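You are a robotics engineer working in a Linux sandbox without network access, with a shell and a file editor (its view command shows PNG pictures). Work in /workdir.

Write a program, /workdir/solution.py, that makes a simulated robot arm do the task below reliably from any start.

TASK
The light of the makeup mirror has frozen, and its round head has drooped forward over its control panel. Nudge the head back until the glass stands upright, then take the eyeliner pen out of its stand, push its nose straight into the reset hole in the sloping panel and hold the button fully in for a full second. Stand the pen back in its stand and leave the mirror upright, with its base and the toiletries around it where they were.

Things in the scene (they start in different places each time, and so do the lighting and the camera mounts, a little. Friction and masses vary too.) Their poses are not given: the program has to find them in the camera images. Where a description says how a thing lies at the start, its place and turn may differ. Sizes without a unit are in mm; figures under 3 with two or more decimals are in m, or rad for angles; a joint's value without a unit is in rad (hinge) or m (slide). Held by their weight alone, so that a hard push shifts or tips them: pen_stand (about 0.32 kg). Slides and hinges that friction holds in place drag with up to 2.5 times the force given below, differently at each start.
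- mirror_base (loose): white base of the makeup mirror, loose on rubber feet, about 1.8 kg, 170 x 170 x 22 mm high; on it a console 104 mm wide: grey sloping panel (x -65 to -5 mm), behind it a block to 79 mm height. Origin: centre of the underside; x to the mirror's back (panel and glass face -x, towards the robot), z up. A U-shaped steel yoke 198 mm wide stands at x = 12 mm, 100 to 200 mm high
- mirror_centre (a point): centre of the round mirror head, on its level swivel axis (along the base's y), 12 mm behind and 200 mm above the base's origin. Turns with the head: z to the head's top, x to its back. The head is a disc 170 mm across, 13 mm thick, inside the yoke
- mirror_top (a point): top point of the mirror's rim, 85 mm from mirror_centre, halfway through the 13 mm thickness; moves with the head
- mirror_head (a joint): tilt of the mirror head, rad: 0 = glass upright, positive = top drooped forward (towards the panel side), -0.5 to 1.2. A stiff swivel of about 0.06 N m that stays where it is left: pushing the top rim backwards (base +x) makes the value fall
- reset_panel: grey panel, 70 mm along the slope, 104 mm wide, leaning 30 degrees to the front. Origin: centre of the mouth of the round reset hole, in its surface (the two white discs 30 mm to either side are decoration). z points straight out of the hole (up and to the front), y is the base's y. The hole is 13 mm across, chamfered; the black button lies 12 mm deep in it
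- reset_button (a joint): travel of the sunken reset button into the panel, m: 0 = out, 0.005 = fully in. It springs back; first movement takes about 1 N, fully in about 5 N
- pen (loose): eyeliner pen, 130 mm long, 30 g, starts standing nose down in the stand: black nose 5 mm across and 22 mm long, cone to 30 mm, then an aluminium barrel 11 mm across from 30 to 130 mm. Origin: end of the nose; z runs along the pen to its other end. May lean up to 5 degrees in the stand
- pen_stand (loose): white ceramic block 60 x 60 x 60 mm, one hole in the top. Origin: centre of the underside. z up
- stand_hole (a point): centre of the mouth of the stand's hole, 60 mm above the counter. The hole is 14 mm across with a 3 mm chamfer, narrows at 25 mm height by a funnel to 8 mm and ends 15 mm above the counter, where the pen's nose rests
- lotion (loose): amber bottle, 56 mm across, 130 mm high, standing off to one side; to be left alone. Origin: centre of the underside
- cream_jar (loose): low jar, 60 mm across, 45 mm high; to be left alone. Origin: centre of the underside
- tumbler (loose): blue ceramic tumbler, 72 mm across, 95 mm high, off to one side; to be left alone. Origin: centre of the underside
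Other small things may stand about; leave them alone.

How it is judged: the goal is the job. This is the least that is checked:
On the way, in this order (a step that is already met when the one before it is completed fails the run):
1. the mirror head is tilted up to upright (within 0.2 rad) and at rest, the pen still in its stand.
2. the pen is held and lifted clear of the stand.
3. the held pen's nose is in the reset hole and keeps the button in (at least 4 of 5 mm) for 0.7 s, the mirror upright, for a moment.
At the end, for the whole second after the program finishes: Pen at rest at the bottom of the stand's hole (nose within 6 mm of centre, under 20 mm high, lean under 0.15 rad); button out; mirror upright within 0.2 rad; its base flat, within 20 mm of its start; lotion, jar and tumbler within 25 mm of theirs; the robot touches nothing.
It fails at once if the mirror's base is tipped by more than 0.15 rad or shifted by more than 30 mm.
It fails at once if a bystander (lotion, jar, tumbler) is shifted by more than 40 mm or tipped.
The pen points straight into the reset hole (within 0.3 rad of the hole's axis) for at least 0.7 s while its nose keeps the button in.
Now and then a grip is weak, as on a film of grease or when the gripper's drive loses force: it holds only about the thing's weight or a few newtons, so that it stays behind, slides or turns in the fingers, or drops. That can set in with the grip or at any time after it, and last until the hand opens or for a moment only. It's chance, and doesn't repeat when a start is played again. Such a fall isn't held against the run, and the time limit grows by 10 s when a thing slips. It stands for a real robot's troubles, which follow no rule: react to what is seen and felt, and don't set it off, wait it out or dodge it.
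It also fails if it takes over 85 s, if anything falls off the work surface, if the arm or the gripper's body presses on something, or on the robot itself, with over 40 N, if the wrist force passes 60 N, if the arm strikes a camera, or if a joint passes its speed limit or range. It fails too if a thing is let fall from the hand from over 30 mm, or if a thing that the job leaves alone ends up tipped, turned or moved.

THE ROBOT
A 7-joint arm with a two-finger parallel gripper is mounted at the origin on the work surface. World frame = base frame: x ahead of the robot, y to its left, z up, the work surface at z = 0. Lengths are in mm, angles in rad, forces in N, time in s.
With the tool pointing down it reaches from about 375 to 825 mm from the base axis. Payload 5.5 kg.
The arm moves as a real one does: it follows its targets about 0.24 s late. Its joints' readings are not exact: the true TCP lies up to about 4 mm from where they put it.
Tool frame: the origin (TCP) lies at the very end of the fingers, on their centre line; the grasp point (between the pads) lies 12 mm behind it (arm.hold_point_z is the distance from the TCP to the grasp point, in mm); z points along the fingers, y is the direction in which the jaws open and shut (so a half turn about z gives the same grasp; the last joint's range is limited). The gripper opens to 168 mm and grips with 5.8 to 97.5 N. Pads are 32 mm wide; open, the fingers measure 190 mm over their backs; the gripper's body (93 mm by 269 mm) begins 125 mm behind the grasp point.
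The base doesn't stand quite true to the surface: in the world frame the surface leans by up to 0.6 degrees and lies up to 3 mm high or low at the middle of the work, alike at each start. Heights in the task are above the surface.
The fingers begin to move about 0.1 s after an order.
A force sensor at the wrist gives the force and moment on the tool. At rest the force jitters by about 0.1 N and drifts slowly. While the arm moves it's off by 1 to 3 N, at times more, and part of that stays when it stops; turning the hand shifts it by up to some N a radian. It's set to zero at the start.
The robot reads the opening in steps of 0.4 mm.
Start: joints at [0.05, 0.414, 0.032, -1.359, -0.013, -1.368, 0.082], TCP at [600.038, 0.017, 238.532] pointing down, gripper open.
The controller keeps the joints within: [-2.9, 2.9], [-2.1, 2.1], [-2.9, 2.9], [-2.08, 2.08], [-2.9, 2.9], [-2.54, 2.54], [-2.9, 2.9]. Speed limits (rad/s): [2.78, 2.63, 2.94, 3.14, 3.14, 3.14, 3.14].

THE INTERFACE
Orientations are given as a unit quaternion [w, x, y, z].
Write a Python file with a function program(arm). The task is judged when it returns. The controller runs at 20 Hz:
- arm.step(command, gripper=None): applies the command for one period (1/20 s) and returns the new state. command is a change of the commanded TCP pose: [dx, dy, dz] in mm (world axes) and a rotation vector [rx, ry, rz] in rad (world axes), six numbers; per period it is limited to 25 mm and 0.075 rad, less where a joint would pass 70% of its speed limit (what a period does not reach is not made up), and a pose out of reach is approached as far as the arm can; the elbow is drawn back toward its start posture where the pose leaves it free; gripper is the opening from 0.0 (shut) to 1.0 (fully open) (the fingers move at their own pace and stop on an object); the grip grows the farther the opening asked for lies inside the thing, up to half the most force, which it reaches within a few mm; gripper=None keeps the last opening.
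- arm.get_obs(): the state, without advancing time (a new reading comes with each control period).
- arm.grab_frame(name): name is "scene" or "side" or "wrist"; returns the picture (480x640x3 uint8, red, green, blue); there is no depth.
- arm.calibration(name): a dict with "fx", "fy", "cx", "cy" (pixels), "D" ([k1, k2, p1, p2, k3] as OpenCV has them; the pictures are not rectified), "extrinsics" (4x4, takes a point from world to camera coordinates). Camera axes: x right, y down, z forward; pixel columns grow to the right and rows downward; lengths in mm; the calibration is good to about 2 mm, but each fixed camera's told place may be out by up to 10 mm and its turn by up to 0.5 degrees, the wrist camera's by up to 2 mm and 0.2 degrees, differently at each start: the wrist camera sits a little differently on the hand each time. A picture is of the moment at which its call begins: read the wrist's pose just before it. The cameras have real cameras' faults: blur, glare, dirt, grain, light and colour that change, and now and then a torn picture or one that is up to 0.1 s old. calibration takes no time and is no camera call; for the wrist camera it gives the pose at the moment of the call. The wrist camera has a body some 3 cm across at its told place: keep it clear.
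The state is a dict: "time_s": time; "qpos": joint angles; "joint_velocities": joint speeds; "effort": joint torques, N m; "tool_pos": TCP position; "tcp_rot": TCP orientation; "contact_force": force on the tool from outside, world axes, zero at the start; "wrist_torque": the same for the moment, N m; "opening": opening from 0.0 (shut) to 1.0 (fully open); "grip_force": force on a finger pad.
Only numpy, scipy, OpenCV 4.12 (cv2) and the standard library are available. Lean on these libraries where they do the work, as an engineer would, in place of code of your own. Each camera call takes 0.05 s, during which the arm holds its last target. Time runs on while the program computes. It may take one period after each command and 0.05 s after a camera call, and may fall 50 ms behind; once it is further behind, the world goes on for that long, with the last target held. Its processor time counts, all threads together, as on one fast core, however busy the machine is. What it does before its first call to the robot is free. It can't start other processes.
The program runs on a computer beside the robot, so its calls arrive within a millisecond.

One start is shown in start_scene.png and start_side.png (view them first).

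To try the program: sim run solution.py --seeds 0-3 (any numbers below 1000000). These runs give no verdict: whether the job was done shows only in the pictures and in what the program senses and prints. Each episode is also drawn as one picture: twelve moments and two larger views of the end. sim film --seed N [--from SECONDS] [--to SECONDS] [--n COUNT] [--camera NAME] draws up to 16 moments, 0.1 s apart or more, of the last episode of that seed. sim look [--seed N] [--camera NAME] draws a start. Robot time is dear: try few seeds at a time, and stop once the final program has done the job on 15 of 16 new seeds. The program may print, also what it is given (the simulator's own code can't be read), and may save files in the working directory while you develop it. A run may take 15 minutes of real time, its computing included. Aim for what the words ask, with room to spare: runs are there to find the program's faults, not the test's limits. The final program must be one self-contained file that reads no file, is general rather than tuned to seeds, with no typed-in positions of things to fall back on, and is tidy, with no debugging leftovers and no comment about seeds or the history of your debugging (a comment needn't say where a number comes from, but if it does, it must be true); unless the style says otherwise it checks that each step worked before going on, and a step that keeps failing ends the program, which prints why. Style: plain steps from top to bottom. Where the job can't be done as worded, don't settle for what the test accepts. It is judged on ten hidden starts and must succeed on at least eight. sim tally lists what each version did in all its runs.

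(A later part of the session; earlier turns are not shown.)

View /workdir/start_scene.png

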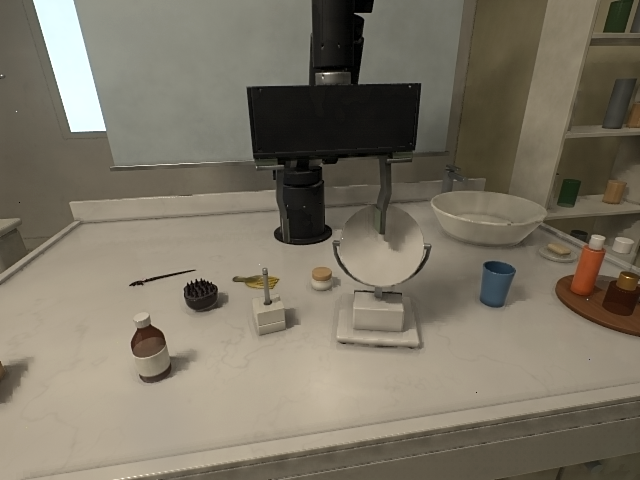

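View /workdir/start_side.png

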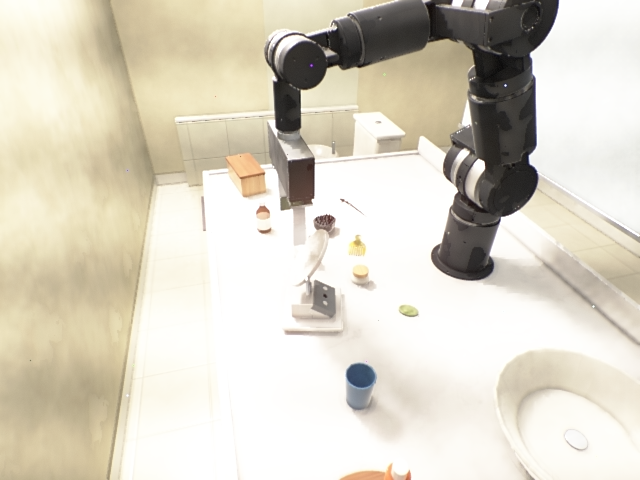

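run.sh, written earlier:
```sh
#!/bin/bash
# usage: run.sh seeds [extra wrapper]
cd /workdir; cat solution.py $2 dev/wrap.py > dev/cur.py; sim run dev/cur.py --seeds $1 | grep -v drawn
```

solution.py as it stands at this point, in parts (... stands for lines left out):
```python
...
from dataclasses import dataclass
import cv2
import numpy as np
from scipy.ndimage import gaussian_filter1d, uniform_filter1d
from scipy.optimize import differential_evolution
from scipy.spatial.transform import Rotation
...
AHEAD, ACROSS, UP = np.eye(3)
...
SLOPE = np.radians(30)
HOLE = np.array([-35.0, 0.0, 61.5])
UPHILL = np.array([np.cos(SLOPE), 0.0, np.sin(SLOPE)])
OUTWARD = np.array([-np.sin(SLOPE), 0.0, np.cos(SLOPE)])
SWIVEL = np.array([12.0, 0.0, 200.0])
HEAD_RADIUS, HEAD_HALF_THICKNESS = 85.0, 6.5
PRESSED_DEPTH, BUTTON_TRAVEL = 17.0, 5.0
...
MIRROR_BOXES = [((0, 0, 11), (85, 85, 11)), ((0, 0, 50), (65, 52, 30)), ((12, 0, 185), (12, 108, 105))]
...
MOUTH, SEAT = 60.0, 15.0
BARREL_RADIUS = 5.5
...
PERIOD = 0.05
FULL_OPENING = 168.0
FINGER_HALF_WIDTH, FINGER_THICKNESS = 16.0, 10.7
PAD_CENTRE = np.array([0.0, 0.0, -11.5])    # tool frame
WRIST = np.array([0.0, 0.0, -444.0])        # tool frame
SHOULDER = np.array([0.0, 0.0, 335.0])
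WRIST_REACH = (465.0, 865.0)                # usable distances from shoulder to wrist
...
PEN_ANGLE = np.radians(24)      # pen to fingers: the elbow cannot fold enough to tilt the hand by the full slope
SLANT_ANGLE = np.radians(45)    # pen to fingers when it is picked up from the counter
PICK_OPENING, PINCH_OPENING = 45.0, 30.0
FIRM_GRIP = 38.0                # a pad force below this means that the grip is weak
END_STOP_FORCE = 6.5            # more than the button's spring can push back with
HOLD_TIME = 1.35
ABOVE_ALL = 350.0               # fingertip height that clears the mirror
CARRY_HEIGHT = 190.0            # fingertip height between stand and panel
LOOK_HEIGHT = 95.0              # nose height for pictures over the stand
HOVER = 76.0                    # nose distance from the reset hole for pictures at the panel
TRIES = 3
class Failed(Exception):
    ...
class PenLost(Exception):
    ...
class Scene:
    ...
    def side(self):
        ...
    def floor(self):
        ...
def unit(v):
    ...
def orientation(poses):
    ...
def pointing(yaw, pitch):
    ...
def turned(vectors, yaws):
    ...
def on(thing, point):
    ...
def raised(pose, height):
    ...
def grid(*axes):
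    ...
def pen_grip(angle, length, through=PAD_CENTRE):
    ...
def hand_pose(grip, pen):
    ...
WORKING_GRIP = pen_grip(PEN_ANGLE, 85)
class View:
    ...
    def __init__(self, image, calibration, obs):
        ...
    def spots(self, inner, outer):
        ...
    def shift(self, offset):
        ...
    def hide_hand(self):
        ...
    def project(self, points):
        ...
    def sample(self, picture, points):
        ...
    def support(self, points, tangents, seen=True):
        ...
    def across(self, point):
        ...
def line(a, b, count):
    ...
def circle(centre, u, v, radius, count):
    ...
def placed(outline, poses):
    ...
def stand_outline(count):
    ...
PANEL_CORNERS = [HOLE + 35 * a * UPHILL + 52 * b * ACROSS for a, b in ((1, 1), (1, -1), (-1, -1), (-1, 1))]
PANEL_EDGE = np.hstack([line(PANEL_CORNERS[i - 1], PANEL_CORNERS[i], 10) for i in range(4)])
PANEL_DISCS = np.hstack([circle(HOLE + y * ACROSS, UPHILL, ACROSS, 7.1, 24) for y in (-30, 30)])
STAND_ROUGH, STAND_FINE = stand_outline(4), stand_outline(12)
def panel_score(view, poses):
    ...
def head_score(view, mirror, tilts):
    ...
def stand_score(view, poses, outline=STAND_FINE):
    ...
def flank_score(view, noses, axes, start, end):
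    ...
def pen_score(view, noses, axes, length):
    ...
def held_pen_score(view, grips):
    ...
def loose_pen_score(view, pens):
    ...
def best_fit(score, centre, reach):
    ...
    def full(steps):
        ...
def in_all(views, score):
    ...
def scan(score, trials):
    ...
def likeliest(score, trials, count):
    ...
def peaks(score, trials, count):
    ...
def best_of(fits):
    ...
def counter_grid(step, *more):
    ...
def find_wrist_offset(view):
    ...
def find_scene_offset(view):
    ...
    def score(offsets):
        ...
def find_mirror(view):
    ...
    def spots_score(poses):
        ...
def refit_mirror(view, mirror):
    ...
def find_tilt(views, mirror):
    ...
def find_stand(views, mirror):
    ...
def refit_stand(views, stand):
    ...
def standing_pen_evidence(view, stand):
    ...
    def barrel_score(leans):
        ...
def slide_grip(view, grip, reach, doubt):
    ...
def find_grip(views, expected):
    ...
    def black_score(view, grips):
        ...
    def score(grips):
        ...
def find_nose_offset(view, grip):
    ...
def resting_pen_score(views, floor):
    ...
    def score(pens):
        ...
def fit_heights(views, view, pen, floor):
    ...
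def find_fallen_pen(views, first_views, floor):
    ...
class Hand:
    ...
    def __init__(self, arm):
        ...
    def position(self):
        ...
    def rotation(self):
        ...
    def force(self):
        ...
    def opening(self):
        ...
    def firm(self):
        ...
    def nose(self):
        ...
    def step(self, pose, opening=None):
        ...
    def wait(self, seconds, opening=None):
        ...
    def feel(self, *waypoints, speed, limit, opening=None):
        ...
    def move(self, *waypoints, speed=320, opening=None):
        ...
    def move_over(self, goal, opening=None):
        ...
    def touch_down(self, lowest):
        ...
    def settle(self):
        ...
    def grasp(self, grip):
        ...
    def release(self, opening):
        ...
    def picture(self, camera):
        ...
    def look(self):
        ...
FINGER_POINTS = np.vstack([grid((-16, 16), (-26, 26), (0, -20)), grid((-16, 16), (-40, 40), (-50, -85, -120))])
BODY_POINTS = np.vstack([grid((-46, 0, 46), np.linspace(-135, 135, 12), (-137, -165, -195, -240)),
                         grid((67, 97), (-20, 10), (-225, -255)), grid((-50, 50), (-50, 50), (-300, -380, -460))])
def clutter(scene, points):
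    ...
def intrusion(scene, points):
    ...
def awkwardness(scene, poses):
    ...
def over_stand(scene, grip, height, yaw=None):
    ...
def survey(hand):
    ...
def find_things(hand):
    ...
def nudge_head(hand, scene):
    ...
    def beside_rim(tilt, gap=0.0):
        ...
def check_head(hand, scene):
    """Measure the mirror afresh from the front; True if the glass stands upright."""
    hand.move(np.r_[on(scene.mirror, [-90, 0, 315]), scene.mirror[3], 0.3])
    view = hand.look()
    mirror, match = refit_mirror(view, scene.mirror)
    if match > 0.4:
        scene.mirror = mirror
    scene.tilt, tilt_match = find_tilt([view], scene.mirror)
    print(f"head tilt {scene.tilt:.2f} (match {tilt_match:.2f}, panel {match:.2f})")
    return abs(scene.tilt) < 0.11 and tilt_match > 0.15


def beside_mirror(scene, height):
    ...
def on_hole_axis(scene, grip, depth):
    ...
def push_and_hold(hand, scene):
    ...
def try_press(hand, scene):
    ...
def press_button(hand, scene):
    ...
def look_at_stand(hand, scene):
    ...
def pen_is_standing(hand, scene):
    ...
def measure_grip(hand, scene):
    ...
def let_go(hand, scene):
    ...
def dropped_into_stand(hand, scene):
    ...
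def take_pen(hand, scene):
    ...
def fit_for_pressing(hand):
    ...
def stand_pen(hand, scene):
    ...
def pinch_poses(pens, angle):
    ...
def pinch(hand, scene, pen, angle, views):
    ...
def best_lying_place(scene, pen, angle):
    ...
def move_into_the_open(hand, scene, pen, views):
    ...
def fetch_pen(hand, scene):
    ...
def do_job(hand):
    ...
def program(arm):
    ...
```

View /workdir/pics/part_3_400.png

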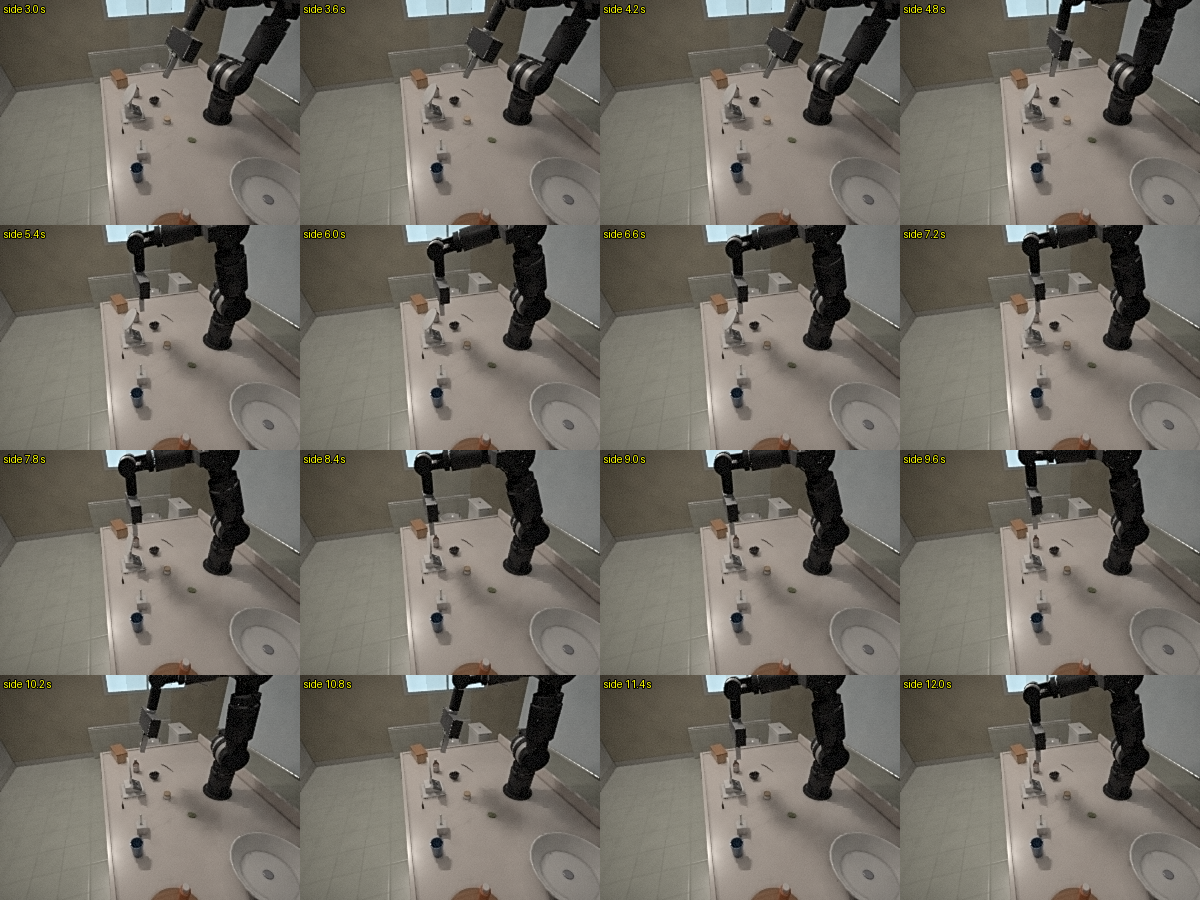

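```bash
cd /workdir && cat dev/run.sh; ls dev; ls *.pkl | tail -40; cat dev/wm.py; cat dev/wrap*.py dev/log*.py 2>/dev/null | head -80
```

```bash
cd /workdir && sim tally | tail -40
```

```text
#!/bin/bash
# usage: run.sh seeds [extra wrapper]
cd /workdir; cat solution.py $2 dev/wrap.py > dev/cur.py; sim run dev/cur.py --seeds $1 | grep -v drawn
cur.py
drop.py
drop.tpl
drop2.tpl
ed.py
ex0.pkl
fl.py
gf.py
kin.py
log_1805.pkl
log_21218.pkl
log_25250.pkl
log_26153.pkl
log_27160.pkl
log_28635.pkl
log_31317.pkl
log_32447.pkl
log_40531.pkl
log_4223.pkl
log_47192.pkl
log_49468.pkl
log_52836.pkl
log_62036.pkl
log_63477.pkl
log_63481.pkl
log_72543.pkl
log_73627.pkl
log_79228.pkl
log_81715.pkl
log_82652.pkl
log_91479.pkl
log_93.pkl
log_94426.pkl
log_9487.pkl
log_98300.pkl
m.png
m0.png
m0.py
m1.png
m2.png
mont.py
mot.py
ov_101707006.pkl
ov_103734520.pkl
ov_107259421.pkl
ov_107524166.pkl
ov_111622844.pkl
ov_68094566.pkl
ov_71250612.pkl
ov_73476641.pkl
ov_76841506.pkl
ov_84204696.pkl
ov_93595906.pkl
ov_98281926.pkl
p0.py
p1.py
p2.py
p3.py
percep.py
pr.py
run.sh
st0.pkl
st1.pkl
st2.pkl
st3.pkl
st4.pkl
st5.pkl
stop.py
t1.py
t10.py
t11.py
t12.py
t13.py
t14.py
t2.py
t3.py
t4.py
t5.py
t6.py
t7.py
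t8.py
t9.py
tri.py
wm.py
wrap.py
z.py
import pickle,cv2,numpy as np,sys
from mont import mont
log,sh=pickle.load(open(f'log_{sys.argv[1]}.pkl','rb'))
ims=[]
for n,im,k,o in sh:
    if float(sys.argv[2])<o['time_s']<float(sys.argv[3]) and n in sys.argv[4]:
        if len(sys.argv)>5: im=cv2.resize(im[110:350,170:490],(640,480),interpolation=cv2.INTER_CUBIC)
        im=(im*(230/np.percentile(im,98))).clip(0,255).astype(np.uint8)
        cv2.putText(im,f"{o['time_s']:.1f}",(5,25),0,.8,(255,0,0),2);ims.append(im)
mont(ims,'m.png')


_program = program
def program(arm):
    import pickle, time, traceback
    np.set_printoptions(precision=2, suppress=True, linewidth=170)
    class W:
        hold_point_z = arm.hold_point_z
        log, shots = [], []
        def step(s, c, gripper=None):
            o = arm.step(c, gripper); s.log.append(dict(o, cmd=np.array(c), g=gripper)); return o
        def get_obs(s): return arm.get_obs()
        def calibration(s, n): return arm.calibration(n)
        def grab_frame(s, n):
            k, o = arm.calibration(n), arm.get_obs(); im = arm.grab_frame(n); s.shots.append((n, im, k, o)); return im
    w = W()
    import builtins
    globals()['print'] = lambda *a: builtins.print(f"[{arm.get_obs()['time_s']:.1f}]", *a)
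    try:
        _program(w)
    except Exception:
        print(traceback.format_exc())
    tag = int(w.shots[0][1].sum()) % 100000
    print("LOG", tag)
    pickle.dump((w.log, w.shots), open(f"/workdir/dev/log_{tag}.pkl", "wb"))
ls: cannot access '*.pkl': No such file or directory
```

```text
versions 1-10: 49 runs
version 11, dev/cur.py: 1 runs, on seeds 15; peak wrist force 15 N, highest fall 14 mm, largest shift of a thing to be left alone 0 mm
version 12, dev/cur.py: 1 runs, on seeds 18; peak wrist force 21 N, highest fall 3 mm, largest shift of a thing to be left alone 0 mm
version 13, dev/cur.py: 1 runs, on seeds 16; peak wrist force 29 N, highest fall 94 mm, largest shift of a thing to be left alone 0 mm
version 14, solution.py: 8 runs, on seeds 100-107; peak wrist force 18 N, highest fall 1 mm, largest shift of a thing to be left alone 0 mm
version 15, dev/cur.py: 1 runs, on seeds 105; peak wrist force 11 N, highest fall 0 mm, largest shift of a thing to be left alone 0 mm
version 16, solution.py: 8 runs, on seeds 200-207; peak wrist force 18 N, highest fall 2 mm, largest shift of a thing to be left alone 0 mm
version 17, dev/cur.py: 2 runs, on seeds 202,206; peak wrist force 11 N, highest fall 0 mm, largest shift of a thing to be left alone 0 mm
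version 18, solution.py: 2 runs, on seeds 105,202; peak wrist force 12 N, highest fall 0 mm, largest shift of a thing to be left alone 0 mm
version 19, solution.py: 8 runs, on seeds 300-307; peak wrist force 20 N, highest fall 1 mm, largest shift of a thing to be left alone 0 mm
version 20, dev/cur.py: 1 runs, on seeds 13; peak wrist force 20 N, highest fall 70 mm, largest shift of a thing to be left alone 0 mm
version 21, dev/cur.py: 1 runs, on seeds 202; peak wrist force 11 N, highest fall 9 mm, largest shift of a thing to be left alone 0 mm
version 22, solution.py as it stands: 8 runs, on seeds 400-407; peak wrist force 19 N, highest fall 1 mm, largest shift of a thing to be left alone 0 mm
```

```bash
cd /workdir && cat > dev/stop2.py <<'E'

def do_job(hand):
    scene = find_things(hand)
    nudge_head(hand, scene)
    check_head(hand, scene)
    import pickle
    pickle.dump((scene.mirror, hand.wrist_offset), open("/workdir/dev/m400.pkl", "wb"))
    raise Failed("dev stop")
E
dev/run.sh 400 dev/stop2.py
```

```text
seed 400: ran (11.9 s, 0.85 s of it while the program computed)
  peaks (forces smoothed over 0.04 s; joint_speed as a share of its limit): {'wrist_N': 3.29, 'joint_speed': 0.54}
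  printed:
    [4.1] head tilt 0.67 (match 0.31, panel 0.88, stand 0.68)
    [10.6] head tilt 0.36 (match 0.33, panel 0.87)
    [10.6] stopped: dev stop
    [10.6] LOG 64547
1 run
```

```bash
cd /workdir/dev && cat > t20.py <<'E'
import sys,pickle,glob,numpy as np,cv2
sys.path.insert(0,'..')
import solution as S
log,sh=pickle.load(open('log_64547.pkl','rb'))
mirror,wo=pickle.load(open('m400.pkl','rb'))
n,im,k,o=sh[-1]
v=S.View(im,k,o); v.shift(v.tool.apply(wo*S.ACROSS)); v.hide_hand()
tilts=np.arange(-0.5,1.2,0.01)
sc=S.gaussian_filter1d(S.head_score(v,mirror,tilts),2)
for t,s in zip(tilts[::4],sc[::4]): print(f"{t:.2f} {s:.2f}",end=' | ')
c=k;K=np.array([[c["fx"], 0, c["cx"]], [0, c["fy"], c["cy"]], [0, 0, 1]])
u=cv2.undistort(im,K,np.array(c['D']))
u=(u*(230/np.percentile(u,98))).clip(0,255).astype(np.uint8)
u=cv2.resize(u,None,fx=2,fy=2,interpolation=cv2.INTER_CUBIC)
t=np.linspace(0,2*np.pi,60,endpoint=False)[:,None]
for tilt,col in((0,(0,255,0)),(0.36,(255,0,0))):
    top,back=np.cos(tilt)*S.UP-np.sin(tilt)*S.AHEAD,np.sin(tilt)*S.UP+np.cos(tilt)*S.AHEAD
    for f in(-1,1):
        p=S.on(mirror,S.SWIVEL+85*(np.cos(t)*top+np.sin(t)*S.ACROSS)+f*6.5*back)
        for q in v.project(p): cv2.circle(u,tuple(np.int32(2*q+.5)),1,col,-1)
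cv2.imwrite('m.png',u[...,::-1])
E
python3 t20.py
```

View /workdir/dev/m.png

```text
-0.50 0.04 | -0.46 0.03 | -0.42 0.02 | -0.38 0.02 | -0.34 0.02 | -0.30 0.03 | -0.26 0.05 | -0.22 0.10 | -0.18 0.17 | -0.14 0.21 | -0.10 0.20 | -0.06 0.17 | -0.02 0.23 | 0.02 0.32 | 0.06 0.27 | 0.10 0.20 | 0.14 0.12 | 0.18 0.13 | 0.22 0.14 | 0.26 0.21 | 0.30 0.28 | 0.34 0.32 | 0.38 0.31 | 0.42 0.17 | 0.46 0.09 | 0.50 0.13 | 0.54 0.18 | 0.58 0.22 | 0.62 0.21 | 0.66 0.15 | 0.70 0.09 | 0.74 0.07 | 0.78 0.06 | 0.82 0.05 | 0.86 0.06 | 0.90 0.05 | 0.94 0.04 | 0.98 0.03 | 1.02 0.04 | 1.06 0.03 | 1.10 0.03 | 1.14 0.03 | 1.18 0.04 |
```

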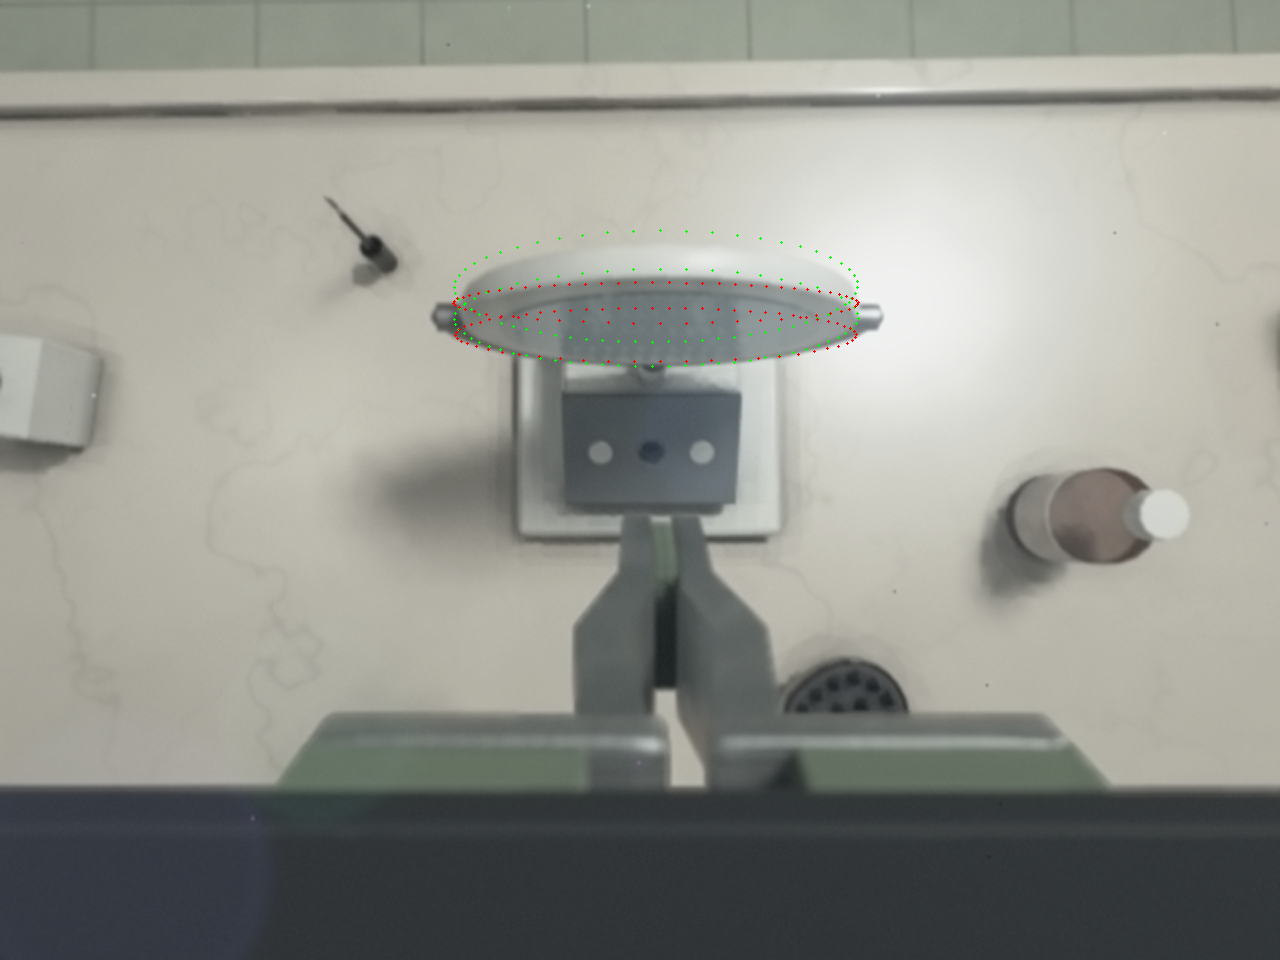

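```bash
cd /workdir && cp solution.py dev/sol_v22.py && python3 - <<'E'
s=open('solution.py').read()
old='''    """Measure the mirror afresh from the front; True if the glass stands upright."""
    hand.move(np.r_[on(scene.mirror, [-90, 0, 315]), scene.mirror[3], 0.3])
    view = hand.look()
    mirror, match = refit_mirror(view, scene.mirror)
    if match > 0.4:
        scene.mirror = mirror
    scene.tilt, tilt_match = find_tilt([view], scene.mirror)
'''
new='''    """Measure the mirror afresh; True if the glass stands upright.

    It takes two views, since a disc has the same outline when tilted to either side of the line of sight.
    """
    hand.move(np.r_[on(scene.mirror, [-40, 0, 315]), scene.mirror[3], 0])
    from_above = hand.look()
    hand.move(np.r_[on(scene.mirror, [-90, 0, 315]), scene.mirror[3], 0.3])
    from_front = hand.look()
    mirror, match = refit_mirror(from_front, scene.mirror)
    if match > 0.4:
        scene.mirror = mirror
    scene.tilt, tilt_match = find_tilt([from_above, from_front], scene.mirror)
'''
assert old in s
open('solution.py','w').write(s.replace(old,new))
E
cat > dev/stop2.py <<'E'

def do_job(hand):
    scene = find_things(hand)
    nudge_head(hand, scene)
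    check_head(hand, scene)
    import pickle
    pickle.dump((scene.mirror, hand.wrist_offset), open(f"/workdir/dev/mm_{int(hand.arm.shots[0][1].sum()) % 100000}.pkl", "wb"))
    raise Failed("dev stop")
E
dev/run.sh 400-403 dev/stop2.py
```

```text
seed 400: ran (12.74 s, 0.84 s of it while the program computed)
  peaks (forces smoothed over 0.04 s; joint_speed as a share of its limit): {'wrist_N': 3.3, 'joint_speed': 0.54}
  printed:
    [4.1] head tilt 0.67 (match 0.31, panel 0.88, stand 0.68)
    [11.4] head tilt 0.01 (match 0.36, panel 0.86)
    [11.4] stopped: dev stop
    [11.4] LOG 64547
seed 401: ran (12.8 s, 0.9 s of it while the program computed)
  peaks (forces smoothed over 0.04 s; joint_speed as a share of its limit): {'wrist_N': 3.18, 'joint_speed': 0.54}
  printed:
    [4.2] head tilt 0.62 (match 0.28, panel 0.87, stand 0.57)
    [11.5] head tilt -0.07 (match 0.38, panel 0.89)
    [11.5] stopped: dev stop
    [11.5] LOG 51582
seed 402: ran (12.36 s, 0.86 s of it while the program computed)
  peaks (forces smoothed over 0.04 s; joint_speed as a share of its limit): {'wrist_N': 3.28, 'joint_speed': 0.54}
  printed:
    [4.1] head tilt 0.51 (match 0.30, panel 0.90, stand 0.69)
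    [11.1] head tilt 0.04 (match 0.39, panel 0.89)
    [11.1] stopped: dev stop
    [11.1] LOG 1177
seed 403: ran (13.19 s, 0.89 s of it while the program computed)
  peaks (forces smoothed over 0.04 s; joint_speed as a share of its limit): {'wrist_N': 3.16, 'joint_speed': 0.54}
  printed:
    [4.1] head tilt 0.73 (match 0.34, panel 0.84, stand 0.63)
    [11.9] head tilt 0.01 (match 0.36, panel 0.87)
    [11.9] stopped: dev stop
    [11.9] LOG 8916
4 run
```

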